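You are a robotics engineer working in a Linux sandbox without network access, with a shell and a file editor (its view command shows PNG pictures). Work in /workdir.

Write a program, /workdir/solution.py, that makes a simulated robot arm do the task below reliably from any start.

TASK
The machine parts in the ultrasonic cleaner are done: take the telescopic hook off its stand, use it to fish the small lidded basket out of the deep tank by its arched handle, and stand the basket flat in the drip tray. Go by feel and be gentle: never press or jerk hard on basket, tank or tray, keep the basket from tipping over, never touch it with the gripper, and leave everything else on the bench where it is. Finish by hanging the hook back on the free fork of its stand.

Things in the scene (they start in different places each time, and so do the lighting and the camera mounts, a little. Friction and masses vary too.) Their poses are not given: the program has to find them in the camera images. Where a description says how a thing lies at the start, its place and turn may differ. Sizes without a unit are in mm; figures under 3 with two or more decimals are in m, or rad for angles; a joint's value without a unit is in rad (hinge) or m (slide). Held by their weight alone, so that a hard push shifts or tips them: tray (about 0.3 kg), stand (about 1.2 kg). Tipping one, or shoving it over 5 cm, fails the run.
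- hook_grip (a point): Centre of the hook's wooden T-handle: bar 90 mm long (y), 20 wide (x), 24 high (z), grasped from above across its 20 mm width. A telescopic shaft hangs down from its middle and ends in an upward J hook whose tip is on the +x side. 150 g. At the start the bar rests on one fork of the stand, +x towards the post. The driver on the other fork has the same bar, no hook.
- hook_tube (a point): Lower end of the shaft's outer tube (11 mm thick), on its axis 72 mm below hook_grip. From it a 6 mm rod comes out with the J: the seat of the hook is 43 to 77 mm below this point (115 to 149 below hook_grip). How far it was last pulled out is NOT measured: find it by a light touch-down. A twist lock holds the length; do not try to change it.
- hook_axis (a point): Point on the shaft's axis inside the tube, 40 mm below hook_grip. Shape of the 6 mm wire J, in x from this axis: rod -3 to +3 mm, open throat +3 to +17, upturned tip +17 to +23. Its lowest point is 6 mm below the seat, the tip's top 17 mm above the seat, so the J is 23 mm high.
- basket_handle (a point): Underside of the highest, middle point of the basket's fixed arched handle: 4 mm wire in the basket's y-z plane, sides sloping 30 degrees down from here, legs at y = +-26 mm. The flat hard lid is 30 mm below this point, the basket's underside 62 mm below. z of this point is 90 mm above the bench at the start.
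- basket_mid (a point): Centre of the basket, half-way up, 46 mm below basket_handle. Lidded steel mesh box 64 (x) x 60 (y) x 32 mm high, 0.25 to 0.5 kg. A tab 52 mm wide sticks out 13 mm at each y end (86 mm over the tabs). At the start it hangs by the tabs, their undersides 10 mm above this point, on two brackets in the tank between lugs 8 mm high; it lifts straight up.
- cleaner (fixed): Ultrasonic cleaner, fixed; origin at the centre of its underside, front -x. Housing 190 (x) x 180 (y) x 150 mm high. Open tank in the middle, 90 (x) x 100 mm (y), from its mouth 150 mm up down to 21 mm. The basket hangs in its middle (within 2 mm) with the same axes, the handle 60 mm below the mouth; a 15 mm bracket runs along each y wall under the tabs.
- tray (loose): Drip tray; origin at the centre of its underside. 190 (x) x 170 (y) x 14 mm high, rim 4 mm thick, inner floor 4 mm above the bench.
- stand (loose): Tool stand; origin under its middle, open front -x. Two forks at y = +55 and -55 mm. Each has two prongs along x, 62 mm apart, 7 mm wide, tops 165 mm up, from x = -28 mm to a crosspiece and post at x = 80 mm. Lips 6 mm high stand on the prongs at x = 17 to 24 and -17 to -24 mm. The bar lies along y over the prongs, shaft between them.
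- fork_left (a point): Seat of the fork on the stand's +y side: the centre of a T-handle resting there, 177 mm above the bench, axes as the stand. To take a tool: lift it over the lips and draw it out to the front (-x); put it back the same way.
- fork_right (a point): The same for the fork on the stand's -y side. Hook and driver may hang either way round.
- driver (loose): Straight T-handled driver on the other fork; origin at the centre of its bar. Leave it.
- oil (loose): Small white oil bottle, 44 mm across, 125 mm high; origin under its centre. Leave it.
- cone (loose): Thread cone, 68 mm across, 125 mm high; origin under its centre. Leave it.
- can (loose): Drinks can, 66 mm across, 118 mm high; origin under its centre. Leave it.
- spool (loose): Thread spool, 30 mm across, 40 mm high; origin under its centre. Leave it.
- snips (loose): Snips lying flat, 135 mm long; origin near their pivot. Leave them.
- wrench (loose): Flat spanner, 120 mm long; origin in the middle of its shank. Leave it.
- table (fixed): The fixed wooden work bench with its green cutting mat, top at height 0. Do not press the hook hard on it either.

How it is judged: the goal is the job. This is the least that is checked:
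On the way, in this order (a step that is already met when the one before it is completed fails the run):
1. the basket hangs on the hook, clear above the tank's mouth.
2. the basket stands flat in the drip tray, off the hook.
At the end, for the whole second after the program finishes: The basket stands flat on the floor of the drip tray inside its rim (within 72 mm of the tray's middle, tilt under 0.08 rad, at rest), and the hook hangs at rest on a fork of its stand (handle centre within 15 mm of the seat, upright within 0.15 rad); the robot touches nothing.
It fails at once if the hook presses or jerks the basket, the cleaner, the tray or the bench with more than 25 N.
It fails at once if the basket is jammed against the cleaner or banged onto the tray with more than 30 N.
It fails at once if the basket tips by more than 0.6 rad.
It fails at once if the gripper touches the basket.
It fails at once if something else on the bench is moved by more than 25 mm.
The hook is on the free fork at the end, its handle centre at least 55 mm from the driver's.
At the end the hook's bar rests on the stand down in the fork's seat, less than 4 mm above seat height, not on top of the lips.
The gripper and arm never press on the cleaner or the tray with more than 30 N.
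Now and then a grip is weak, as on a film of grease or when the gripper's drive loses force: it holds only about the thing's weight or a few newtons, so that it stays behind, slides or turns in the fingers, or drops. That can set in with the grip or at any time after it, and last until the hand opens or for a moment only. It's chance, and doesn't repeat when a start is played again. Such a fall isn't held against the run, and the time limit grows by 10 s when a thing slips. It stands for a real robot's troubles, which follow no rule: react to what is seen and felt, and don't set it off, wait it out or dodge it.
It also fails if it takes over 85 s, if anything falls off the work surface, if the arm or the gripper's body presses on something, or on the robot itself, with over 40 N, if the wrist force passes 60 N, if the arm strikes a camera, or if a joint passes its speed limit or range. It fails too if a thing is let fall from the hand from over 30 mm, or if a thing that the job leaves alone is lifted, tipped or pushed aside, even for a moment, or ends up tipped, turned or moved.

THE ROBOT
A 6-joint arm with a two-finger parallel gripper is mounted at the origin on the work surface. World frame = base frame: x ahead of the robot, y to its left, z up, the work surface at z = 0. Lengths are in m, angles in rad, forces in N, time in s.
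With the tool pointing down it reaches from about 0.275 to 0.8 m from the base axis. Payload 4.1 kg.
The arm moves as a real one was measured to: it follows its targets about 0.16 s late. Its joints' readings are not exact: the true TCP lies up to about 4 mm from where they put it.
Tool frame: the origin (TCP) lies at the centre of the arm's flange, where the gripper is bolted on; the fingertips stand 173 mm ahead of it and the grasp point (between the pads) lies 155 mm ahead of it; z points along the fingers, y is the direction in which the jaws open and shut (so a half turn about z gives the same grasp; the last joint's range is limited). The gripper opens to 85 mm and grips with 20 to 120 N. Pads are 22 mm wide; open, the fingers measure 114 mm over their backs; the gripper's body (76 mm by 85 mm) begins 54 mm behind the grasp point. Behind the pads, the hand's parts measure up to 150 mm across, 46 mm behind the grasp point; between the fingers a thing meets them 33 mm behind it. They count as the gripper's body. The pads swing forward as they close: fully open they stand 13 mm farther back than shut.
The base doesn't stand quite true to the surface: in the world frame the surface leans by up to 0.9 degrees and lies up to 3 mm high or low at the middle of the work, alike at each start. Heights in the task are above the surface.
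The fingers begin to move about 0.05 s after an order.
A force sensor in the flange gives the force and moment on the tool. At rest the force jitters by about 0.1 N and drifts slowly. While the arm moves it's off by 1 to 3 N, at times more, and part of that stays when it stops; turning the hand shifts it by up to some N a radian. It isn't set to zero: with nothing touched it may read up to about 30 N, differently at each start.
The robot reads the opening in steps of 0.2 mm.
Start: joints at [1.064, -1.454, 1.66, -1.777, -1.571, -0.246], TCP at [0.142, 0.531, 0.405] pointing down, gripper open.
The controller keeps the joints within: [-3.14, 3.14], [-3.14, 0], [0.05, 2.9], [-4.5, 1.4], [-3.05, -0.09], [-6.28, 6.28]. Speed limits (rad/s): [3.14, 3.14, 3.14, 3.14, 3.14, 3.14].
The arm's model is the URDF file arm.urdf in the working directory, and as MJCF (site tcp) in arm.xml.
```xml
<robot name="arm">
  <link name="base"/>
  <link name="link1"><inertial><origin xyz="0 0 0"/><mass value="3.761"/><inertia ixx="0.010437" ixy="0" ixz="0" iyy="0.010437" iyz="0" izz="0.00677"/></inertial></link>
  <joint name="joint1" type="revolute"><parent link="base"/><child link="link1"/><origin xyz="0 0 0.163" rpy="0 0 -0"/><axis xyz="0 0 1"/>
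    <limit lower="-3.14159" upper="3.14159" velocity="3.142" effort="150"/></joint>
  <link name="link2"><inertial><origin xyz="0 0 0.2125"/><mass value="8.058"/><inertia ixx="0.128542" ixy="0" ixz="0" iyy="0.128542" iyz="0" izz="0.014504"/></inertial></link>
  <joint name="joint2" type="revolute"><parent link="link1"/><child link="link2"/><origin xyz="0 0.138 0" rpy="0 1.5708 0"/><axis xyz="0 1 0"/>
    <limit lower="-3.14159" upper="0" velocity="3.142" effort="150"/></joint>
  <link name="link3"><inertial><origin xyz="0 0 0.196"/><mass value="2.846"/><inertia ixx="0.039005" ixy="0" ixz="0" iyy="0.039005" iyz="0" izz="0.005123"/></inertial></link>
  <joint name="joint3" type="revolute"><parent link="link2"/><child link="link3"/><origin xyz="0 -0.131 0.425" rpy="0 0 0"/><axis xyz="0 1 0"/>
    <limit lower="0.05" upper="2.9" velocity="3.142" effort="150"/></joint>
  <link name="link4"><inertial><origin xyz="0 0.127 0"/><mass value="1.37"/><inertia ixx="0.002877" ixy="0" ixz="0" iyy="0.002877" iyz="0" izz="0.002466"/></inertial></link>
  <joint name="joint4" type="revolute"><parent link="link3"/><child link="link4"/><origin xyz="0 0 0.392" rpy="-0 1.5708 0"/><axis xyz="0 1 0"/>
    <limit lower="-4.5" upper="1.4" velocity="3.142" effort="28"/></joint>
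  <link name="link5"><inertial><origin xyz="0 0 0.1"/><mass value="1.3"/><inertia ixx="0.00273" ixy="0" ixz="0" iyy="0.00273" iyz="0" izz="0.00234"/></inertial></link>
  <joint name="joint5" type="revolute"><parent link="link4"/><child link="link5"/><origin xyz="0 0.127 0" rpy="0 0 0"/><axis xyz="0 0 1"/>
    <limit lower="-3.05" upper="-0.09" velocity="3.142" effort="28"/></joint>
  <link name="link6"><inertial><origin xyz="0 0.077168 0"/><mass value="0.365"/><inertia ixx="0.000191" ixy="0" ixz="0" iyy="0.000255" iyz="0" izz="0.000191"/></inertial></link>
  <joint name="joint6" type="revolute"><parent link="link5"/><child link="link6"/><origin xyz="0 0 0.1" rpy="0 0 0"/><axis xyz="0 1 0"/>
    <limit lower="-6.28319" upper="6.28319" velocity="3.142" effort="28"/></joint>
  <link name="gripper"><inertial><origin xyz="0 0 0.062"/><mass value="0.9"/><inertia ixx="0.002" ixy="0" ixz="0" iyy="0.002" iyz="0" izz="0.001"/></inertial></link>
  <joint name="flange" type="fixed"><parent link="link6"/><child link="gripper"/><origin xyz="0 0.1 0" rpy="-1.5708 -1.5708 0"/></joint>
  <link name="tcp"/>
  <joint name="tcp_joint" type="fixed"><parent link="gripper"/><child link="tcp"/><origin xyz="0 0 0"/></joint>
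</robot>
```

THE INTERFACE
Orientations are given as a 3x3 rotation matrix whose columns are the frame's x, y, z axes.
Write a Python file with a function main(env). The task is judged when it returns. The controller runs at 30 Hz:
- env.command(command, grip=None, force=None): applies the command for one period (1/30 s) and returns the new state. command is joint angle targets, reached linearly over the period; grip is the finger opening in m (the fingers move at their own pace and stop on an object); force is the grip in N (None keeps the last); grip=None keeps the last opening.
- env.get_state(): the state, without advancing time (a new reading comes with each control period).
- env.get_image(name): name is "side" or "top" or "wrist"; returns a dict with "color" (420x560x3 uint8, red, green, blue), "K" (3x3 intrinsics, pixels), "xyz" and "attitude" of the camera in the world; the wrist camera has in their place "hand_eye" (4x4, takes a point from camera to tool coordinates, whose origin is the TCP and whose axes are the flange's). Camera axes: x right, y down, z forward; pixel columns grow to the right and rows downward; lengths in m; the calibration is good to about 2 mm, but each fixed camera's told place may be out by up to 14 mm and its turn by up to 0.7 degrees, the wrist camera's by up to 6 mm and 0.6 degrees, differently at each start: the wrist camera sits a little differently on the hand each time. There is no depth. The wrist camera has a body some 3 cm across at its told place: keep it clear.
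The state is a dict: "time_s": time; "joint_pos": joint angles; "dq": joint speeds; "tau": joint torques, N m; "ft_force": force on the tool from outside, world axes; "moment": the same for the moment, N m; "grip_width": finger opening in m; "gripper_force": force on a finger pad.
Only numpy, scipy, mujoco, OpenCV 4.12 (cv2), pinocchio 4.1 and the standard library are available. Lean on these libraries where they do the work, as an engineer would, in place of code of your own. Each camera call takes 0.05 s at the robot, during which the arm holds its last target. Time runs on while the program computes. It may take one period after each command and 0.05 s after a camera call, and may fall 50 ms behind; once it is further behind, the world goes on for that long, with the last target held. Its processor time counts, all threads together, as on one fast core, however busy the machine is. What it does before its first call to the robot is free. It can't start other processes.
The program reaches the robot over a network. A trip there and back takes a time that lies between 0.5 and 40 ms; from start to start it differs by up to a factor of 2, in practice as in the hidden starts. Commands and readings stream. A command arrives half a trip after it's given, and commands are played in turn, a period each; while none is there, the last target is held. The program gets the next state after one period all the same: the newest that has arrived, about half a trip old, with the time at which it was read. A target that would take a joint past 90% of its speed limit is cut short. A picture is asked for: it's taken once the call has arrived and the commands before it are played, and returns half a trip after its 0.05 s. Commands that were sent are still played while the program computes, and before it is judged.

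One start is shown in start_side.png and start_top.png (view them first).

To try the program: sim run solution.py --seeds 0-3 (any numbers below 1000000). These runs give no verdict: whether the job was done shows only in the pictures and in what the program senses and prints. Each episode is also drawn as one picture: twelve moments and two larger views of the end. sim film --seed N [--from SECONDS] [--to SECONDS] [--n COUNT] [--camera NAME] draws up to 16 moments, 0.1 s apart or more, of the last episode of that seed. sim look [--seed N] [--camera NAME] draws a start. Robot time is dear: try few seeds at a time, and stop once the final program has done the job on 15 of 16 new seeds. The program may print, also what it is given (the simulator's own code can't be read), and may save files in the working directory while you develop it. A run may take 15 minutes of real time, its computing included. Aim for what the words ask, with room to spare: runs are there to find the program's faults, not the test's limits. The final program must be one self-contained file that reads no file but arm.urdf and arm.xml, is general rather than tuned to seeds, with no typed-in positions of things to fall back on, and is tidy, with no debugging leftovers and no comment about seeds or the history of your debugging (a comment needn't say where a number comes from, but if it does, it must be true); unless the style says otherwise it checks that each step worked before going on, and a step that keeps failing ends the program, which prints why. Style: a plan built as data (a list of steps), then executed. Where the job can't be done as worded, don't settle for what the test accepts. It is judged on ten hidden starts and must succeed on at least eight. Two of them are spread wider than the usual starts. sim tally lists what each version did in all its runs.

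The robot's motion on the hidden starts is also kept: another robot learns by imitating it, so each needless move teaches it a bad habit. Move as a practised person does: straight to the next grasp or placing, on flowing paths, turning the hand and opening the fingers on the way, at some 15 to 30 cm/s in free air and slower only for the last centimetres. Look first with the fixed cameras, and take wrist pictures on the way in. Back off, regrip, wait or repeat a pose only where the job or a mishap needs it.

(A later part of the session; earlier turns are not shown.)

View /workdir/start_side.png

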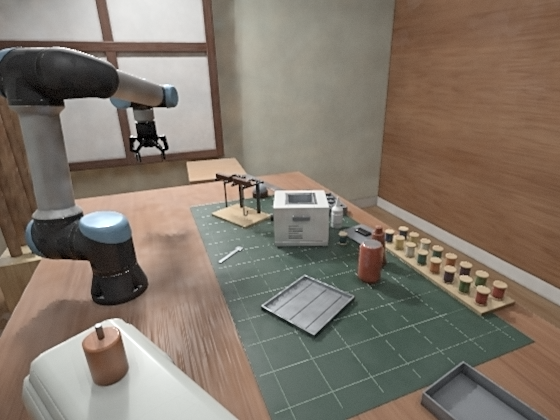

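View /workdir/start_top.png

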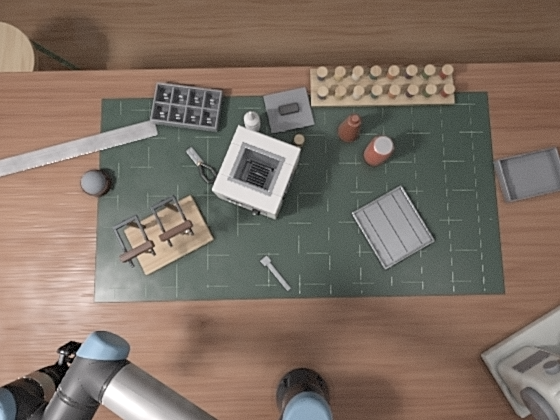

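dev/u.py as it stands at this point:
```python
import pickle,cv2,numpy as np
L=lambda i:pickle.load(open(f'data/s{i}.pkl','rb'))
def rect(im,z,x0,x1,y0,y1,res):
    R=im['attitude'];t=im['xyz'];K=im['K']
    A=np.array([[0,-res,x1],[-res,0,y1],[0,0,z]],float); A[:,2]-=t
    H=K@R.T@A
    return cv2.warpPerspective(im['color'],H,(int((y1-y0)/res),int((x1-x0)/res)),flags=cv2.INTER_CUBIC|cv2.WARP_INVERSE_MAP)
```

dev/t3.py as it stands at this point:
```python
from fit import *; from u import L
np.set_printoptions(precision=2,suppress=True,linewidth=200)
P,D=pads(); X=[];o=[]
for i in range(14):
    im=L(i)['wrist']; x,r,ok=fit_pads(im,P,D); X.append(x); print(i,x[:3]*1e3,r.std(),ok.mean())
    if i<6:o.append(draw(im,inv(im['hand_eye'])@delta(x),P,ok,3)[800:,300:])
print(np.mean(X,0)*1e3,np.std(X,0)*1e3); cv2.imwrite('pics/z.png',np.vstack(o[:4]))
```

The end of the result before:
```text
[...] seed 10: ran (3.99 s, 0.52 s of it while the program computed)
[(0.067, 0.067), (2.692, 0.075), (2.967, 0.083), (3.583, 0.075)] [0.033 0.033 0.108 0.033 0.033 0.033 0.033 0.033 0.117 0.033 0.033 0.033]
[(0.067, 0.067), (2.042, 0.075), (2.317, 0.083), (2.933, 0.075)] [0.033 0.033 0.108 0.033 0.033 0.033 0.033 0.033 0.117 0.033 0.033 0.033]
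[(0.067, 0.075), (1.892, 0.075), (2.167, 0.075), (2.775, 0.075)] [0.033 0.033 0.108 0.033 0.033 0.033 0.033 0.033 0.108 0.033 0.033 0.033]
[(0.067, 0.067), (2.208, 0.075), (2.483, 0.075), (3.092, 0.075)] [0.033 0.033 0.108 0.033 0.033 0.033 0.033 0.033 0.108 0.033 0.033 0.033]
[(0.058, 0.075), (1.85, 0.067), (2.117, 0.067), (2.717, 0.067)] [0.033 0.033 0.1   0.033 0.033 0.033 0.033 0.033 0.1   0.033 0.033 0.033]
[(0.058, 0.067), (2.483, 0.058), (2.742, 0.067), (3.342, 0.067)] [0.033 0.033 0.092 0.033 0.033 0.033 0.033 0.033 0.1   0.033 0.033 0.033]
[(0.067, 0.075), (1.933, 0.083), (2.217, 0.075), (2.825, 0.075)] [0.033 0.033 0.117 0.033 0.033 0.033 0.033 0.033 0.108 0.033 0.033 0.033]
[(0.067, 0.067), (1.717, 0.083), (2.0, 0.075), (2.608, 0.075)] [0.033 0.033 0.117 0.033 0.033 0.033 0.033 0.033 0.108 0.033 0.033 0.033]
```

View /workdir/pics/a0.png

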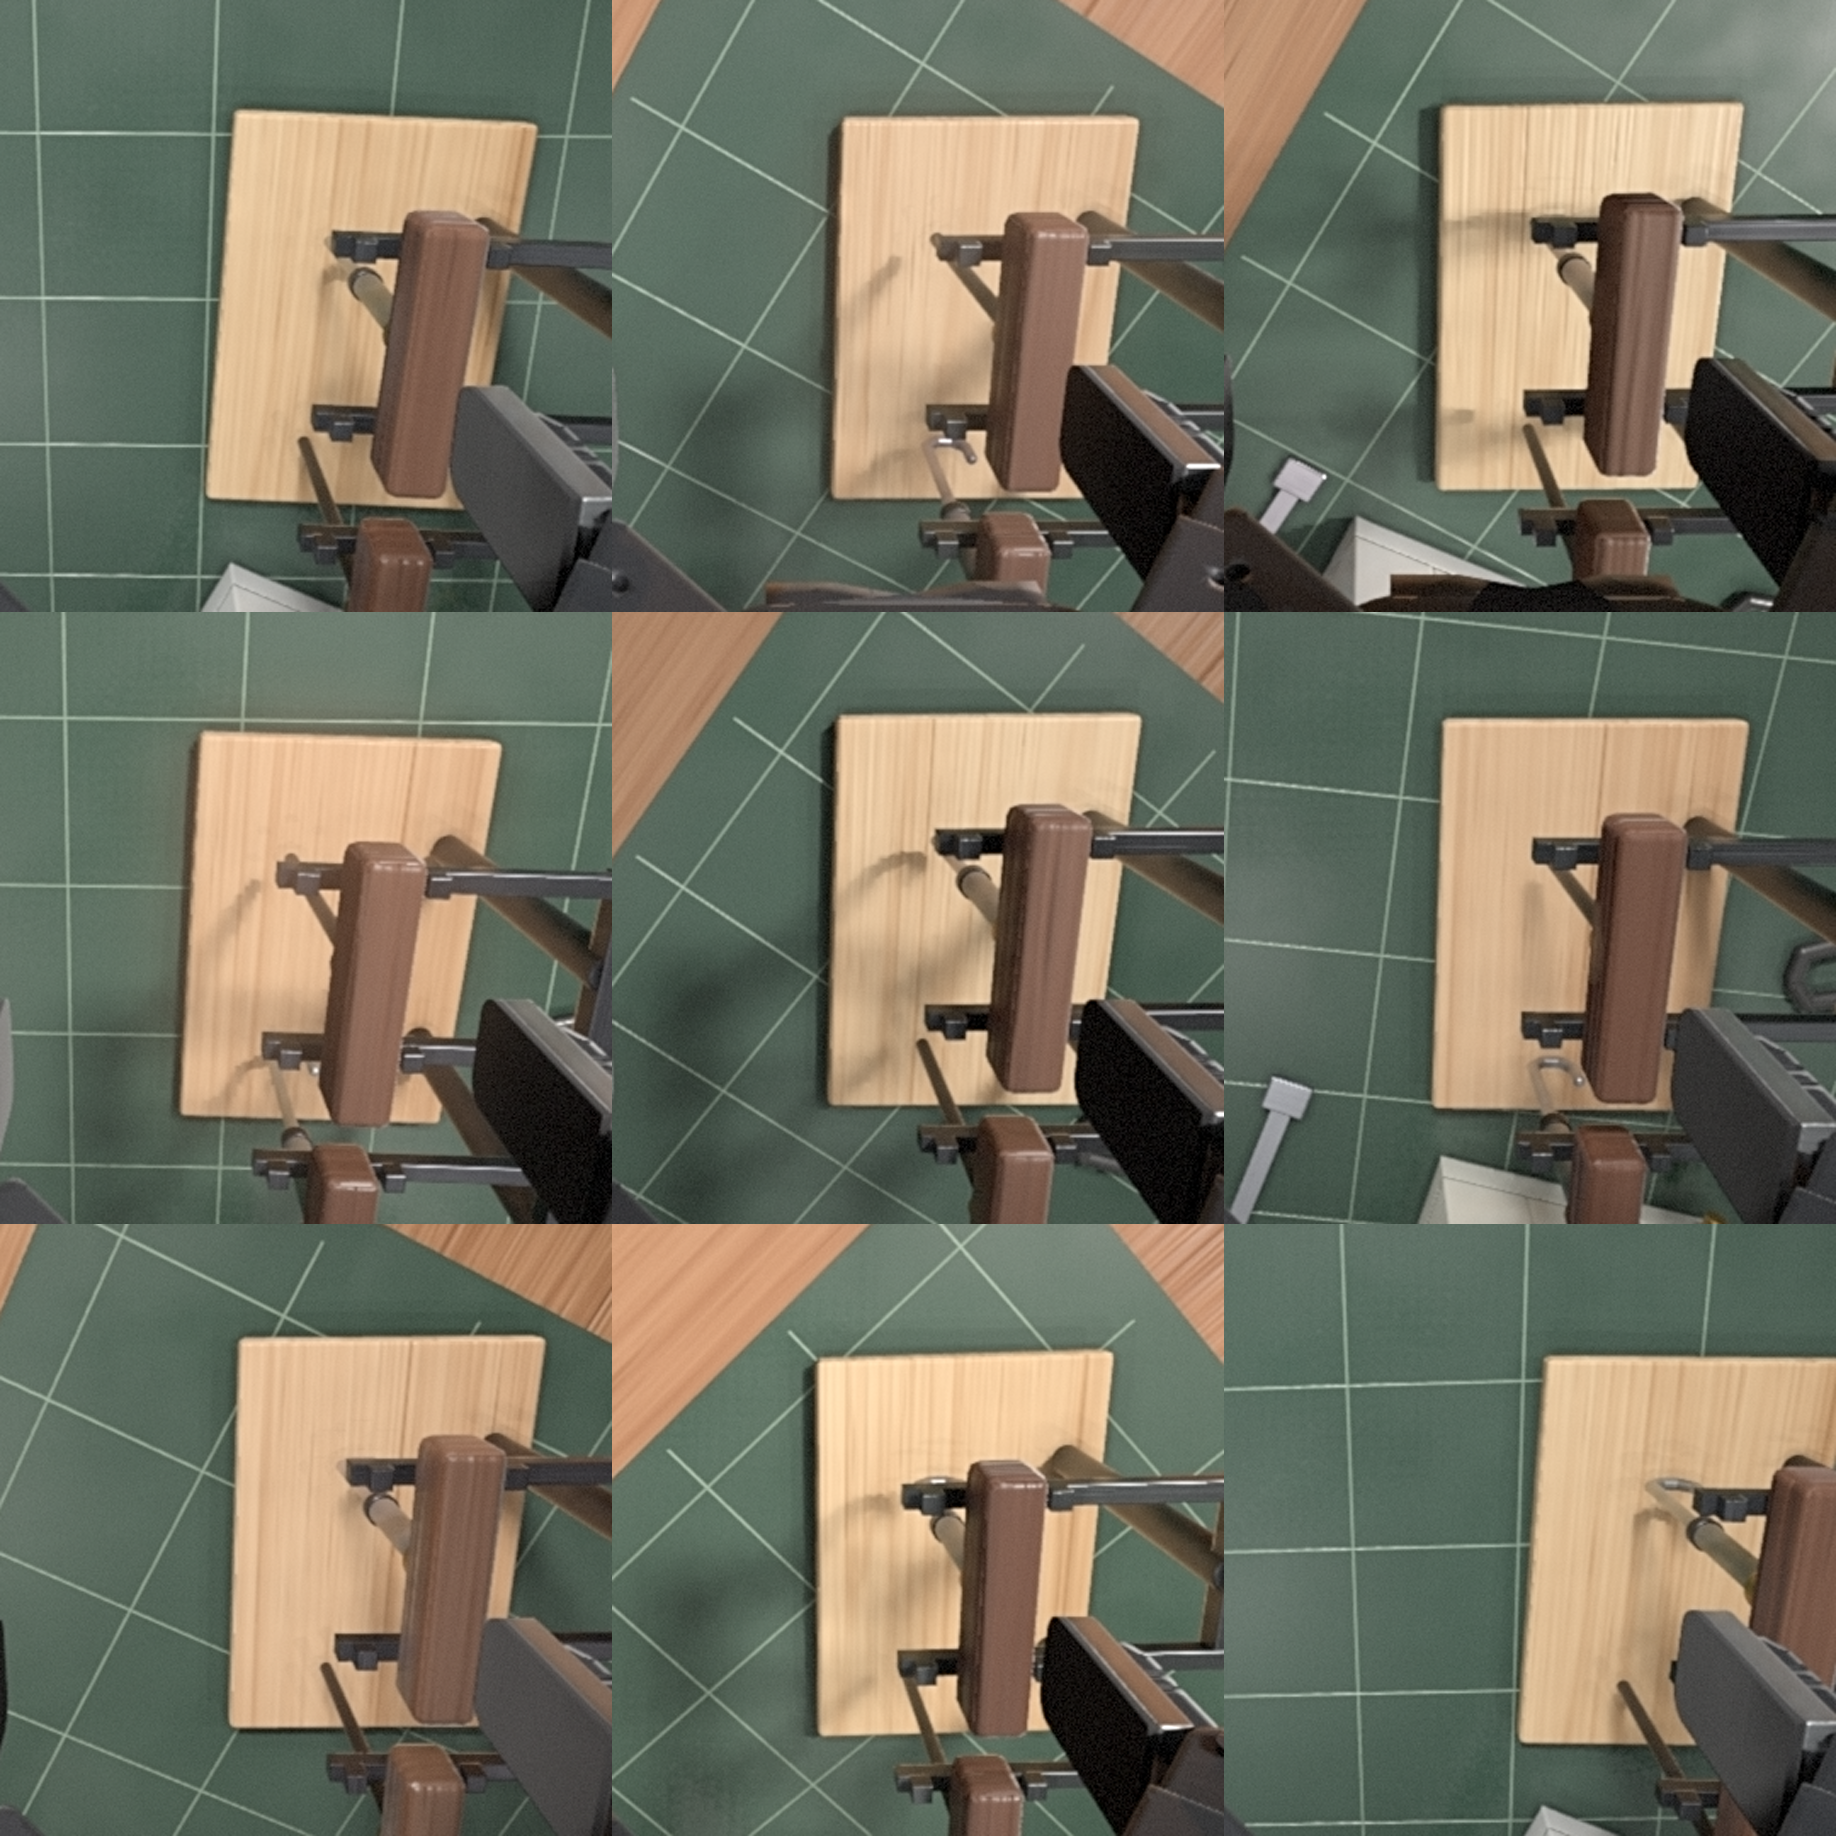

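```bash
cd /workdir; cat > dev/p1.py <<'E'
"""Fish the basket out of the ultrasonic cleaner with the hook, stand it in the tray, hang the hook back.

A pose is (x, y, z, yaw, pitch, roll). The "hand" frame lies at the grasp point and has the axes of a
properly held hook: x across the jaws, y along the bar, z up. Shapes are written in mm, all else is SI.
"""
from collections import deque, namedtuple

import cv2
import numpy as np
import pinocchio as pin
from numpy.linalg import inv, norm
from scipy import fft
from scipy.optimize import least_squares
from scipy.spatial.transform import Rotation

cv2.setNumThreads(1)


class Failed(Exception):
    """A step did not have the effect it should have had."""


# ---------------------------------------------------------------- geometry

def matrix(pose):
    T = np.eye(4)
    T[:3, :3] = pin.rpy.rpyToMatrix(pose[5], pose[4], pose[3])
    T[:3, 3] = pose[:3]
    return T


def pose_of(T):
    return np.r_[T[:3, 3], pin.rpy.matrixToRpy(T[:3, :3])[::-1]]


def at(pose, x=0.0, y=0.0, z=0.0, turn=0.0):
    """The pose shifted along its own axes and turned about its own z."""
    return pose_of(matrix(pose) @ matrix([x, y, z, turn, 0, 0]))


def transform(T, points):
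    return points @ T[:3, :3].T + T[:3, 3]


def local(frame, pose):
    """Where the pose's origin lies in the frame."""
    return transform(inv(matrix(frame)), pose[:3])


# ---------------------------------------------------------------- shapes

def box(x, y, z, rounding=0):
    return np.array([x[0], y[0], z[0], x[1], y[1], z[1], rounding]) / 1000


def rectangle(x, y, z):
    corners = [(x / 2, y / 2, z), (-x / 2, y / 2, z), (-x / 2, -y / 2, z), (x / 2, -y / 2, z)]
    return [(corners[i - 1], corners[i]) for i in range(4)]


def hidden(points, eye, boxes, grow=0.0):
    """Which points have one of the boxes between themselves and the eye."""
    if not len(boxes):
        return np.zeros(len(points), bool)
    boxes = np.array(boxes)
    grow = grow - 0.6 * boxes[:, 6:]
    rays = (points - eye + 1e-12)[:, None]
    a, b = (boxes[:, :3] - grow - eye) / rays, (boxes[:, 3:6] + grow - eye) / rays
    return (np.minimum(a, b).max(2) < np.minimum(np.maximum(a, b).min(2), 1)).any(1)


class Shape:
    """What a thing shows as edges: its boxes' outlines and some lines, less what its covers hide."""

    def __init__(self, boxes=(), lines=(), covers=(), step=0.005):
        self.boxes, self.covers, self.step = list(boxes), list(covers), step
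        self.lines = [(np.array(a) / 1000, np.array(b) / 1000) for a, b in lines]

    def outline(self, eye):
        for b in self.boxes:
            faces = np.array([b[:3] + b[6], b[3:6] - b[6]])
            facing = np.array([eye < faces[0], eye > faces[1]])
            for k, i, j in ((0, 1, 2), (1, 2, 0), (2, 0, 1)):
                for side_i, side_j in ((0, 0), (0, 1), (1, 0), (1, 1)):
                    if facing[side_i, i] != facing[side_j, j]:
                        ends = faces.copy()
                        ends[:, i], ends[:, j] = faces[side_i, i], faces[side_j, j]
                        u, v = ends[0, j] - eye[j], eye[i] - ends[0, i]
                        out = b[6] * np.sign(u * (side_i - 0.5) + v * (side_j - 0.5)) / np.hypot(u, v)
                        ends[:, i] += out * u
                        ends[:, j] += out * v
                        yield ends

    def edges(self, eye):
        """Points on the edges seen from the eye, and the edges' directions there."""
        points, directions = [], []
        for a, b in [*self.lines, *self.outline(eye)]:
            length = norm(b - a)
            n = max(round(length / self.step), 1)
            points.append(a + np.outer((np.arange(n) + 0.5) / n, b - a))
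            directions.append(np.tile((b - a) / length, (n, 1)))
        points, directions = np.vstack(points), np.vstack(directions)
        seen = ~hidden(points, eye, self.boxes, -0.0003) & ~hidden(points, eye, self.covers, 0.001)
        return points[seen], directions[seen]


FORKS = (55, -55)
PRONGS = [fork + side for fork in FORKS for side in (31, -31)]
STAND_BOARD_X = 0.030
STAND = Shape(
    boxes=[box((-45, 105), (-110, 110), (0, 12), 1)]
    + [box((-28, 81), (y - 3.5, y + 3.5), (159, 165)) for y in PRONGS]
    + [box((80, 90), (y - 34.5, y + 34.5), (155, 165)) for y in FORKS],
    covers=[box((-12, 12), (y - 46, y + 46), (166, 189)) for y in FORKS]
    + [box((78, 92), (y - 7, y + 7), (12, 154)) for y in FORKS]
    + [box((x, x + 7), (y - 3.5, y + 3.5), (166, 171)) for x in (-24, 17) for y in PRONGS])
CLEANER = Shape(lines=rectangle(189, 179, 150) + rectangle(114, 124, 150.5) + rectangle(90, 100, 150.5))
TRAY = Shape(boxes=[box((-95, 95), (-85, 85), (0, 14))])
BAR = Shape(boxes=[box((-10, 10), (-45, 45), (-12, 12), 3)], step=0.002)


def open_pads(opening):
    """The edges of the fully open pads that the wrist camera sees against the bench."""
    lines = []
    for side in (-1, 1):
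        x = side * opening * 500
        lines += [((x, -8, -5), (x, 8, -5)), ((x, -11, -2), (x, -11, 9)),
                  ((x + 2 * side, 8.6, -5), (x + 6 * side, 8.6, -5))]
    return Shape(lines=lines, step=0.001)


def finger_boxes(opening):
    """Boxes around the gripper's parts, in the hand frame."""
    x = opening * 500 - 1
    tip = -19 + 13 * (opening / 0.085) ** 2
    boxes = [box((-45, 45), (-38, 38), (62, 100))]
    for side in (-1, 1):
        boxes += [box(sorted((side * x, side * (x + 22))), (-13, 13), (tip, 40)),
                  box(sorted((side * (x - 4), side * 75)), (-19, 19), (tip + 36, 70))]
    return boxes


# ---------------------------------------------------------------- vision

class View:
    """A picture with its camera's place; `covers` are boxes in the frame `hand` that block the sight."""

    def __init__(self, picture, camera, hand=None, covers=()):
        self.image = cv2.GaussianBlur(cv2.sqrt(picture["color"].astype(np.float32) + 4), (0, 0), 0.7)
        self.K, self.camera, self.hand, self.covers = picture["K"], camera, hand, covers

    def project(self, pose, points):
        p = transform(inv(self.camera) @ matrix(pose), points) @ self.K.T
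        return p[:, :2] / p[:, 2:]

    def sample(self, pixels):
        pixels = pixels.astype(np.float32)
        return cv2.remap(self.image, pixels[..., 0], pixels[..., 1], cv2.INTER_LINEAR,
                         borderMode=cv2.BORDER_REPLICATE)

    def eye(self, pose):
        return local(pose, self.camera[:3, 3])

    def sees(self, pose, points):
        pixels = self.project(pose, points)
        seen = ((pixels > 3) & (pixels < np.array(self.image.shape[1::-1]) - 4)).all(1)
        if self.covers:
            in_hand = transform(inv(matrix(self.hand)) @ matrix(pose), points)
            seen &= ~hidden(in_hand, self.eye(self.hand), self.covers)
        return seen

    def edges(self, shape, pose):
        """The shape's visible edge points, their pixels, and the edges' normals in the picture."""
        points, directions = shape.edges(self.eye(pose))
        seen = self.sees(pose, points)
        if seen.sum() < 15:
            raise Failed("the thing looked for is out of the camera's sight")
        points, directions = points[seen], directions[seen]
        pixels = self.project(pose, points)
        along = self.project(pose, points + 1e-3 * directions) - pixels
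        return points, pixels, along[:, ::-1] * [1, -1] / norm(along, axis=1)[:, None]

    def contrast(self, pixels, normals, reach):
        """Edge strength along each normal, from -reach to +reach pixels."""
        steps = np.arange(-reach - 1, reach + 2)
        colours = self.sample(pixels[:, None] + steps[:, None] * normals[:, None])
        return norm(colours[:, 2:] - colours[:, :-2], axis=2)

    def slide(self, shape, pose, span, step):
        """The pose shifted in its x-y plane to where the shape's edges match best."""
        points, pixels, normals = self.edges(shape, pose)
        gain = np.stack([((self.project(pose, points + 1e-3 * axis) - pixels) * normals).sum(1) * 1e3
                         for axis in np.eye(3)[:2]], 1)
        grid = np.arange(-span, span + step / 2, step)
        shifts = np.stack(np.meshgrid(grid, grid), -1).reshape(-1, 2)
        offsets = np.rint(gain @ shifts.T).astype(int)
        reach = abs(offsets).max()
        strength = self.contrast(pixels, normals, reach) ** 2
        strength = cv2.blur(strength / (strength + 3), (3, 1))
        return at(pose, *shifts[np.take_along_axis(strength, offsets + reach, 1).sum(0).argmax()])

    def match(self, shape, pose, reach):
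        """Lines in the picture (normal, distance) on which edge points were found, and the share found."""
        points, pixels, normals = self.edges(shape, pose)
        strength = self.contrast(pixels, normals, reach + 1)
        steps, rows, middle = np.arange(-reach, reach + 1), np.arange(len(points)), strength[:, 1:-1]
        peaks = (middle >= strength[:, 2:]) & (middle >= strength[:, :-2])
        k = (np.sqrt(middle) * peaks * np.exp(-0.5 * (steps / reach) ** 2)).argmax(1)
        a, b, c = (strength[rows, k + i] for i in range(3))
        found = peaks[rows, k] & (b > 0.7)
        distances = (pixels * normals).sum(1) + steps[k] + 0.5 * (a - c) / np.minimum(a - 2 * b + c, -1e-6)
        return points[found], normals[found], distances[found], found.mean()

    def fit(self, shape, guess, spread, reaches=(8, 4, 2), between=lambda: None):
        """The pose near the guess (spread: how far each part of it may be out) that puts the shape on the
        picture's edges, and the share of its edges that then match. `between` is called after each round."""
        spread, x = np.array(spread), np.zeros(6)
        for reach in reaches:
            points, normals, distances, share = self.match(shape, guess + x * spread, reach)

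            def misfit(change):
                pixels = self.project(guess + (x + change) * spread, points)
                error = (pixels * normals).sum(1) - distances
                return np.r_[error / (1 + (2.5 * error / reach) ** 2) ** 0.4, 2 * (x + change)]

            result = least_squares(misfit, np.zeros(6), method="lm", xtol=1e-3, ftol=1e-3, max_nfev=60)
            x = x + result.x
            between()
        return guess + x * spread, share * (abs(result.fun[:-6]) < 0.8).sum() / max(len(points), 1)

    def shaft_shade(self, bar):
        """Brightness of the shaft under a bar over that of its background: the driver's is dark steel,
        the hook's is polished and mirrors the stand's pale board."""
        axis = np.outer(np.arange(-0.115, -0.035, 0.002), [0, 0, 1])
        axis = axis[self.sees(bar, axis) & ~hidden(axis, self.eye(bar), BAR.boxes + FORK_PRONGS, 0.002)]
        if len(axis) < 6:
            raise Failed("a tool's shaft is hidden")
        across = np.cross(self.eye(bar), [0, 0, 1])
        rows = axis[:, None] + np.outer(np.arange(-10, 11) * 1e-3, across / norm(across))
        grey = self.sample(self.project(bar, rows.reshape(-1, 3)).reshape(len(axis), -1, 2)).mean(2) ** 2
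        shade = cv2.blur(grey, (3, 1)) / grey.max(1, keepdims=True)
        return np.median(shade[:, 7:14], axis=0).min()


FORK_PRONGS = [box((-28, 81), (y - 3.5, y + 3.5), (-18, -6)) for y in (-141, -79, -31, 31, 79, 141)]


class RectangleFinder:
    """Finds a flat rectangular thing anywhere in the arm's reach by its edges and hue."""

    CELL, CELLS, CORNER = 0.005, (180, 320), (0.1, -0.8)
    YAWS = np.radians(np.arange(-90, 90, 5))

    def __init__(self, name, sizes, height, hue):
        self.name, self.height, self.hue = name, height, hue
        x, y = np.meshgrid(*[fft.fftfreq(n) * n * self.CELL for n in self.CELLS], indexing="ij")
        templates = []
        for yaw in self.YAWS:
            u, v = abs(np.cos(yaw) * x + np.sin(yaw) * y), abs(np.cos(yaw) * y - np.sin(yaw) * x)
            ends = sum(np.maximum(0, 1 - abs(u - a / 2) / self.CELL) * (v < 0.46 * b) for a, b in sizes)
            sides = sum(np.maximum(0, 1 - abs(v - b / 2) / self.CELL) * (u < 0.46 * a) for a, b in sizes)
            edges = (ends - sides) / (ends + sides).sum()
            inside = (u < sizes[0][0] / 2) & (v < sizes[0][1] / 2)
            templates.append([edges * np.cos(2 * yaw), edges * np.sin(2 * yaw), 0.6 * inside / inside.sum()])
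        self.templates = fft.rfft2(np.array(templates, np.float32))
        self.x, self.y = np.indices(self.CELLS) * self.CELL + np.reshape(self.CORNER, (2, 1, 1))

    def find(self, view, taken=()):
        ground = np.stack([self.x, self.y, np.full(self.CELLS, self.height)], -1).reshape(-1, 3)
        flat = view.sample(view.project(np.zeros(6), ground).reshape(*self.CELLS, 2))
        gx, gy = cv2.Sobel(flat, -1, 0, 1) / 8, cv2.Sobel(flat, -1, 1, 0) / 8
        energy = (gx * gx + gy * gy).sum(2) + 0.09
        hue = 2 * np.log(flat[..., 0] / flat[..., 1])
        maps = np.array([(gx * gx - gy * gy).sum(2) / energy, 2 * (gx * gy).sum(2) / energy,
                         np.exp(-((hue - self.hue) / 0.07) ** 2)], np.float32)
        score = fft.irfft2((self.templates * fft.rfft2(maps)).sum(1), self.CELLS)
        free = abs(np.hypot(self.x, self.y) - 0.55) < 0.3
        for pose in taken:
            free &= np.hypot(self.x - pose[0], self.y - pose[1]) > 0.14
        k, i, j = np.unravel_index((score * free).argmax(), score.shape)
        if score[k, i, j] < 0.85:
            raise Failed(f"the {self.name} is not in the overhead picture")
        return np.array([self.x[i, j], self.y[i, j], 0, self.YAWS[k], 0, 0])


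FINDERS = (RectangleFinder("cleaner", [(0.19, 0.18), (0.09, 0.10)], 0.150, 0.02),
           RectangleFinder("stand", [(0.15, 0.22)], 0.012, 0.155),
           RectangleFinder("tray", [(0.19, 0.17)], 0.014, 0.02))
FIXED = 1e-6
ON_BENCH = (0.01, 0.01, FIXED, 0.1, FIXED, FIXED)
CLOSE_UP = (0.01, 0.01, 0.006, 0.05, 0.015, 0.015)


def survey(picture):
    """Rough poses of cleaner, stand and tray from the overhead picture."""
    camera = np.eye(4)
    camera[:3, :3], camera[:3, 3] = picture["attitude"], picture["xyz"]
    view, found = View(picture, camera), []
    for finder in FINDERS:
        found.append(finder.find(view, found))
    cleaner, board, tray = found

    def best(shape, guesses):
        return max((view.fit(shape, g, ON_BENCH, (3, 2)) for g in guesses), key=lambda f: f[1])[0]

    return (best(CLEANER, [cleaner]),
            best(STAND, [at(at(board, turn=turn), -STAND_BOARD_X) for turn in (0, np.pi)]),
            best(TRAY, [tray]))


TCP_TO_HAND = np.array([[0, 1, 0, 0], [1, 0, 0, 0], [0, 0, -1, 0.155], [0, 0, 0, 1.0]])


def calibrate_wrist(picture, opening):
    """The wrist camera's place in the hand frame, corrected by where it sees the open pads."""
    told = inv(TCP_TO_HAND) @ picture["hand_eye"]
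    view, pads = View(picture, told), open_pads(opening)
    guess = view.slide(pads, np.zeros(6), 0.008, 0.0005)
    hand, share = view.fit(pads, guess, (0.008, 0.008, 0.008, FIXED, FIXED, FIXED))
    return inv(matrix(hand)) @ told if share > 0.5 and norm(hand[:3]) < 0.011 else told
E
cat > dev/t5.py <<'E'
from p1 import *; from u import L; import time,pickle,glob,base,fit as F
np.set_printoptions(precision=3,suppress=True,linewidth=200)
for i in range(14):
    d=L(i);t=time.process_time(); r=survey(d['top']); t1=time.process_time(); c=calibrate_wrist(d['wrist'],.0854)
    print(i,*[x[[0,1,3]] for x in r],(c-inv(TCP_TO_HAND)@d['wrist']['hand_eye'])[:3,3]*1e3,round(t1-t,2),round(time.process_time()-t1,3))
m=pin.buildModelFromUrdf('arm.urdf');da=m.createData()
def fk(q): pin.framesForwardKinematics(m,da,q); return da.oMf[m.getFrameId('tcp')].homogeneous@TCP_TO_HAND
for f in sorted(glob.glob('data/r2_*')):
    d=pickle.load(open(f,'rb')); cam=calibrate_wrist(d['ims'][0],.0854); s0=survey(d['top'])[1]; out=[]
    for im in d['ims'][:0:-1]:
        t=time.process_time(); a,b=im['a'],im['b']; w=(b['time_s']-.05-a['time_s'])/(b['time_s']-a['time_s'])
        H=fk(a['joint_pos']*(1-w)+w*b['joint_pos']); v=View(im,H@cam,pose_of(H),finger_boxes(.085))
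        s,q=v.fit(STAND,v.slide(STAND,s0,.036,.002),CLOSE_UP); t=time.process_time()-t
        vel=(fk(b['joint_pos'])-fk(a['joint_pos']))[:3,3]/(b['time_s']-a['time_s'])
        if not out: ref=at(s,0,0,.177)
        out.append(1); e=at(s,0,0,.177)[:3]-ref[:3]
        sh=[]
        for y in (.055,-.055):
            try: sh.append(v.shaft_shade(at(s,0,y,.177)))
            except Failed: sh.append(np.nan)
        bar,qb=v.fit(BAR,at(s,0,.055,.177),(.004,.004,FIXED,.05,FIXED,FIXED))
        print(s,f'{q:.2f} t={t:.3f}',e*1e3,f'v={norm(vel):.2f} dt={e@vel/(vel@vel):.3f}',np.array(sh),local(s,bar)[:2]*1e3,round(qb,2))
    print()
E
python dev/t5.py
```

```text
0 [ 0.491 -0.029 -0.14 ] [ 0.466  0.21  -0.064] [ 0.424 -0.394 -0.806] [-1.101  2.706 -0.797] 0.17 0.013
1 [ 0.491 -0.063  0.203] [0.412 0.389 0.462] [ 0.569 -0.356  0.171] [ 4.758  1.721 -0.154] 0.16 0.012
2 [ 0.61  -0.037 -0.56 ] [0.416 0.224 0.359] [ 0.395 -0.385 -0.471] [-0.129  4.033  1.205] 0.16 0.013
3 [ 0.546 -0.104 -0.326] [0.424 0.412 0.627] [ 0.4   -0.44  -0.424] [ 0.504 -0.935 -1.673] 0.18 0.014
4 [ 0.538  0.077 -0.483] [0.469 0.425 0.523] [ 0.432 -0.412 -0.005] [ 0.16  -1.425  2.388] 0.17 0.021
5 [0.518 0.083 0.097] [0.427 0.326 0.544] [ 0.412 -0.227 -0.128] [-0.611 -4.601  2.961] 0.17 0.015
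6 [ 0.495  0.066 -0.249] [0.466 0.438 0.461] [ 0.439 -0.37   0.214] [-1.051 -0.553 -3.564] 0.17 0.014
7 [ 0.554  0.068 -0.437] [ 0.539  0.349 -0.032] [ 0.479 -0.415 -0.235] [ 2.433 -0.523 -0.763] 0.18 0.015
8 [ 0.53  -0.057 -0.16 ] [0.475 0.202 0.098] [ 0.343 -0.362 -0.507] [ 2.934  1.114 -0.715] 0.21 0.017
9 [ 0.596 -0.019 -0.351] [ 0.528  0.34  -0.029] [ 0.625 -0.314  0.157] [-1.662 -0.529 -0.91 ] 0.22 0.017
10 [ 0.584  0.035 -0.09 ] [0.412 0.413 0.822] [ 0.459 -0.335  0.028] [4.538 2.885 3.639] 0.22 0.019
11 [0.419 0.082 0.039] [ 0.542  0.31  -0.187] [ 0.367 -0.329 -0.849] [-1.01   4.278  2.194] 0.22 0.02
12 [ 0.591  0.152 -0.395] [0.427 0.414 0.535] [ 0.415 -0.304  0.111] [ 1.251 -2.547 -2.957] 0.21 0.018
13 [ 0.614  0.022 -0.585] [0.399 0.29  0.236] [ 0.506 -0.3    0.626] [-2.267 -0.209 -2.182] 0.22 0.018
[ 0.545  0.35   0.002 -0.041 -0.007 -0.005] 0.96 t=0.050 [0. 0. 0.] v=0.00 dt=0.000 [0.594   nan] [-0.799 54.303] 0.81
[ 0.546  0.35   0.002 -0.042 -0.005 -0.005] 0.96 t=0.042 [ 0.814 -0.138 -0.24 ] v=0.08 dt=0.010 [0.59  nan] [-0.954 54.222] 0.63
[ 0.546  0.35  -0.001 -0.043 -0.003 -0.002] 1.00 t=0.032 [ 1.342 -0.854 -2.64 ] v=0.22 dt=0.006 [0.595   nan] [-0.826 54.703] 0.92

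[ 0.476  0.425 -0.006  0.528 -0.003 -0.004] 0.93 t=0.047 [0. 0. 0.] v=0.00 dt=0.000 [0.392   nan] [-1.748 54.923] 0.62
[ 0.476  0.425 -0.005  0.529  0.003 -0.007] 0.93 t=0.042 [0.675 1.026 0.924] v=0.08 dt=0.006 [0.395   nan] [-2.299 54.523] 0.63
[ 0.476  0.425 -0.006  0.525  0.004 -0.007] 0.96 t=0.038 [ 0.696  0.964 -0.534] v=0.22 dt=0.001 [0.422   nan] [-2.172 54.166] 0.93

[ 0.429  0.324  0.002  0.537  0.005 -0.003] 0.93 t=0.037 [0. 0. 0.] v=0.00 dt=0.000 [0.513   nan] [-2.763 55.873] 0.57
[ 0.428  0.324  0.002  0.536 -0.003 -0.003] 0.91 t=0.035 [-1.708 -0.841 -0.183] v=0.08 dt=-0.009 [0.528   nan] [-1.369 55.658] 0.56
[ 0.428  0.323  0.001  0.534 -0.013 -0.018] 0.98 t=0.041 [-4.608 -0.862 -0.562] v=0.21 dt=-0.013 [0.574   nan] [ 0.894 53.664] 0.69

[ 0.515  0.335  0.001 -0.031 -0.008  0.006] 0.87 t=0.046 [0. 0. 0.] v=0.00 dt=0.000 [0.47  nan] [-1.415 54.411] 0.73
[ 0.515  0.335  0.    -0.032 -0.004  0.006] 0.93 t=0.039 [ 0.848 -0.109 -0.072] v=0.08 dt=0.010 [0.417   nan] [-2.184 54.532] 0.67
[ 0.516  0.335  0.001 -0.033  0.002  0.005] 0.96 t=0.034 [ 2.925 -0.27   0.23 ] v=0.22 dt=0.013 [0.419   nan] [-2.771 54.401] 0.82

[ 0.426  0.419 -0.001  0.619 -0.009 -0.004] 0.98 t=0.043 [0. 0. 0.] v=0.00 dt=0.000 [0.498   nan] [ 0.289 54.747] 0.64
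[ 0.425  0.419 -0.001  0.619 -0.01  -0.005] 0.94 t=0.044 [-0.573 -0.167  0.004] v=0.08 dt=-0.005 [0.514   nan] [ 1.203 54.746] 0.65
[ 0.425  0.418 -0.001  0.618 -0.009 -0.007] 1.00 t=0.036 [-1.151 -0.166  0.217] v=0.21 dt=-0.004 [0.58  nan] [-0.523 53.907] 0.57

[ 0.477  0.208  0.002  0.088 -0.009 -0.002] 0.93 t=0.040 [0. 0. 0.] v=0.00 dt=0.000 [0.366   nan] [-2.046 54.474] 0.68
[ 0.477  0.207  0.002  0.087 -0.008 -0.003] 0.92 t=0.039 [ 0.23  -0.228 -0.216] v=0.08 dt=0.004 [0.325   nan] [-1.938 54.562] 0.64
[ 0.476  0.208  0.001  0.085 -0.006 -0.001] 0.98 t=0.037 [-0.301 -0.198 -0.96 ] v=0.22 dt=-0.001 [0.392   nan] [-1.75  54.422] 0.78

[ 0.476  0.441  0.     0.446 -0.01  -0.004] 0.95 t=0.043 [0. 0. 0.] v=0.00 dt=0.000 [0.698   nan] [ 1.081 54.557] 0.66
[ 0.476  0.441  0.     0.446 -0.01  -0.005] 0.98 t=0.038 [-0.386  0.031 -0.05 ] v=0.08 dt=-0.005 [0.674   nan] [ 1.226 54.288] 0.68
[ 0.478  0.441 -0.002  0.452 -0.008 -0.004] 1.00 t=0.034 [ 2.382  0.057 -2.026] v=0.21 dt=0.010 [0.592   nan] [ 1.626 54.128] 0.96

[ 0.414  0.409  0.     0.813  0.001 -0.006] 0.87 t=0.042 [0. 0. 0.] v=0.00 dt=0.000 [0.62  nan] [-0.774 54.51 ] 0.67
[ 0.413  0.409 -0.     0.814  0.001  0.001] 0.89 t=0.039 [ 0.537 -1.04  -0.069] v=0.07 dt=0.015 [0.511   nan] [-0.609 55.863] 0.75
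[ 0.414  0.409  0.     0.822 -0.007 -0.008] 0.97 t=0.042 [-0.598 -1.08   0.117] v=0.19 dt=0.001 [0.727   nan] [ 0.964 53.833] 0.86
```

```bash
cd /workdir; sed -i 's/box((-45, 45), (-38, 38), (62, 100))/box((-45, 45), (-25, 25), (62, 100))/; s/reaches=(8, 4, 2), between/reaches=(8, 5, 3, 2), between/' dev/p1.py; cat > dev/t6.py <<'E'
from p1 import *; import time,pickle,glob
np.set_printoptions(precision=3,suppress=True,linewidth=200)
m=pin.buildModelFromUrdf('arm.urdf');da=m.createData()
def fk(q): pin.framesForwardKinematics(m,da,q); return da.oMf[m.getFrameId('tcp')].homogeneous@TCP_TO_HAND
rows=[]
for f in sorted(glob.glob('data/r2_*')):
    d=pickle.load(open(f,'rb')); cam=calibrate_wrist(d['ims'][0],.0854); s0=survey(d['top'])[1]; out=[]
    for im in d['ims'][1:3]:
        a,b=im['a'],im['b']; w=(b['time_s']-.05-a['time_s'])/(b['time_s']-a['time_s'])
        H=fk(a['joint_pos']*(1-w)+w*b['joint_pos']); v=View(im,H@cam,pose_of(H),finger_boxes(.085))
        s,q=v.fit(STAND,v.slide(STAND,s0,.036,.002),CLOSE_UP); print(local(s,pose_of(H)))
        for y in (.055,-.055):
            bar=at(s,0,y,.177); axis=np.outer(-np.arange(.012,.165,.001),[0,0,1]); ac=np.cross(v.eye(bar),[0,0,1])
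            R=axis[:,None]+np.outer(np.arange(-20,21)*1e-3,ac/norm(ac))
            I=np.clip(v.sample(v.project(bar,R.reshape(-1,3)).reshape(len(axis),-1,2))**2-4,0,255).astype(np.uint8)[:,:,::-1].copy()
            ok=v.sees(bar,axis)&~hidden(axis,v.eye(bar),BAR.boxes+FORK_PRONGS,.002); I[ok,:2]=(0,255,0);I[~ok,:2]=(0,0,255); out.append(I)
    rows.append(np.hstack(out))
cv2.imwrite('pics/z.png',cv2.resize(np.vstack([np.hstack(rows[:4]),np.hstack(rows[4:])]),None,fx=3,fy=3))
E
python dev/t6.py
```

View /workdir/pics/z.png

```text
[-0.122  0.091  0.274]
[-0.086  0.082  0.278]
[-0.11   0.119  0.279]
[-0.083  0.093  0.283]
[-0.076  0.127  0.277]
[-0.067  0.093  0.28 ]
[-0.104  0.103  0.274]
[-0.066  0.092  0.278]
[-0.091  0.118  0.274]
[-0.075  0.087  0.279]
[-0.102  0.115  0.273]
[-0.078  0.087  0.277]
[-0.113  0.111  0.274]
[-0.083  0.089  0.279]
[-0.071  0.131  0.275]
[-0.069  0.1    0.279]
```

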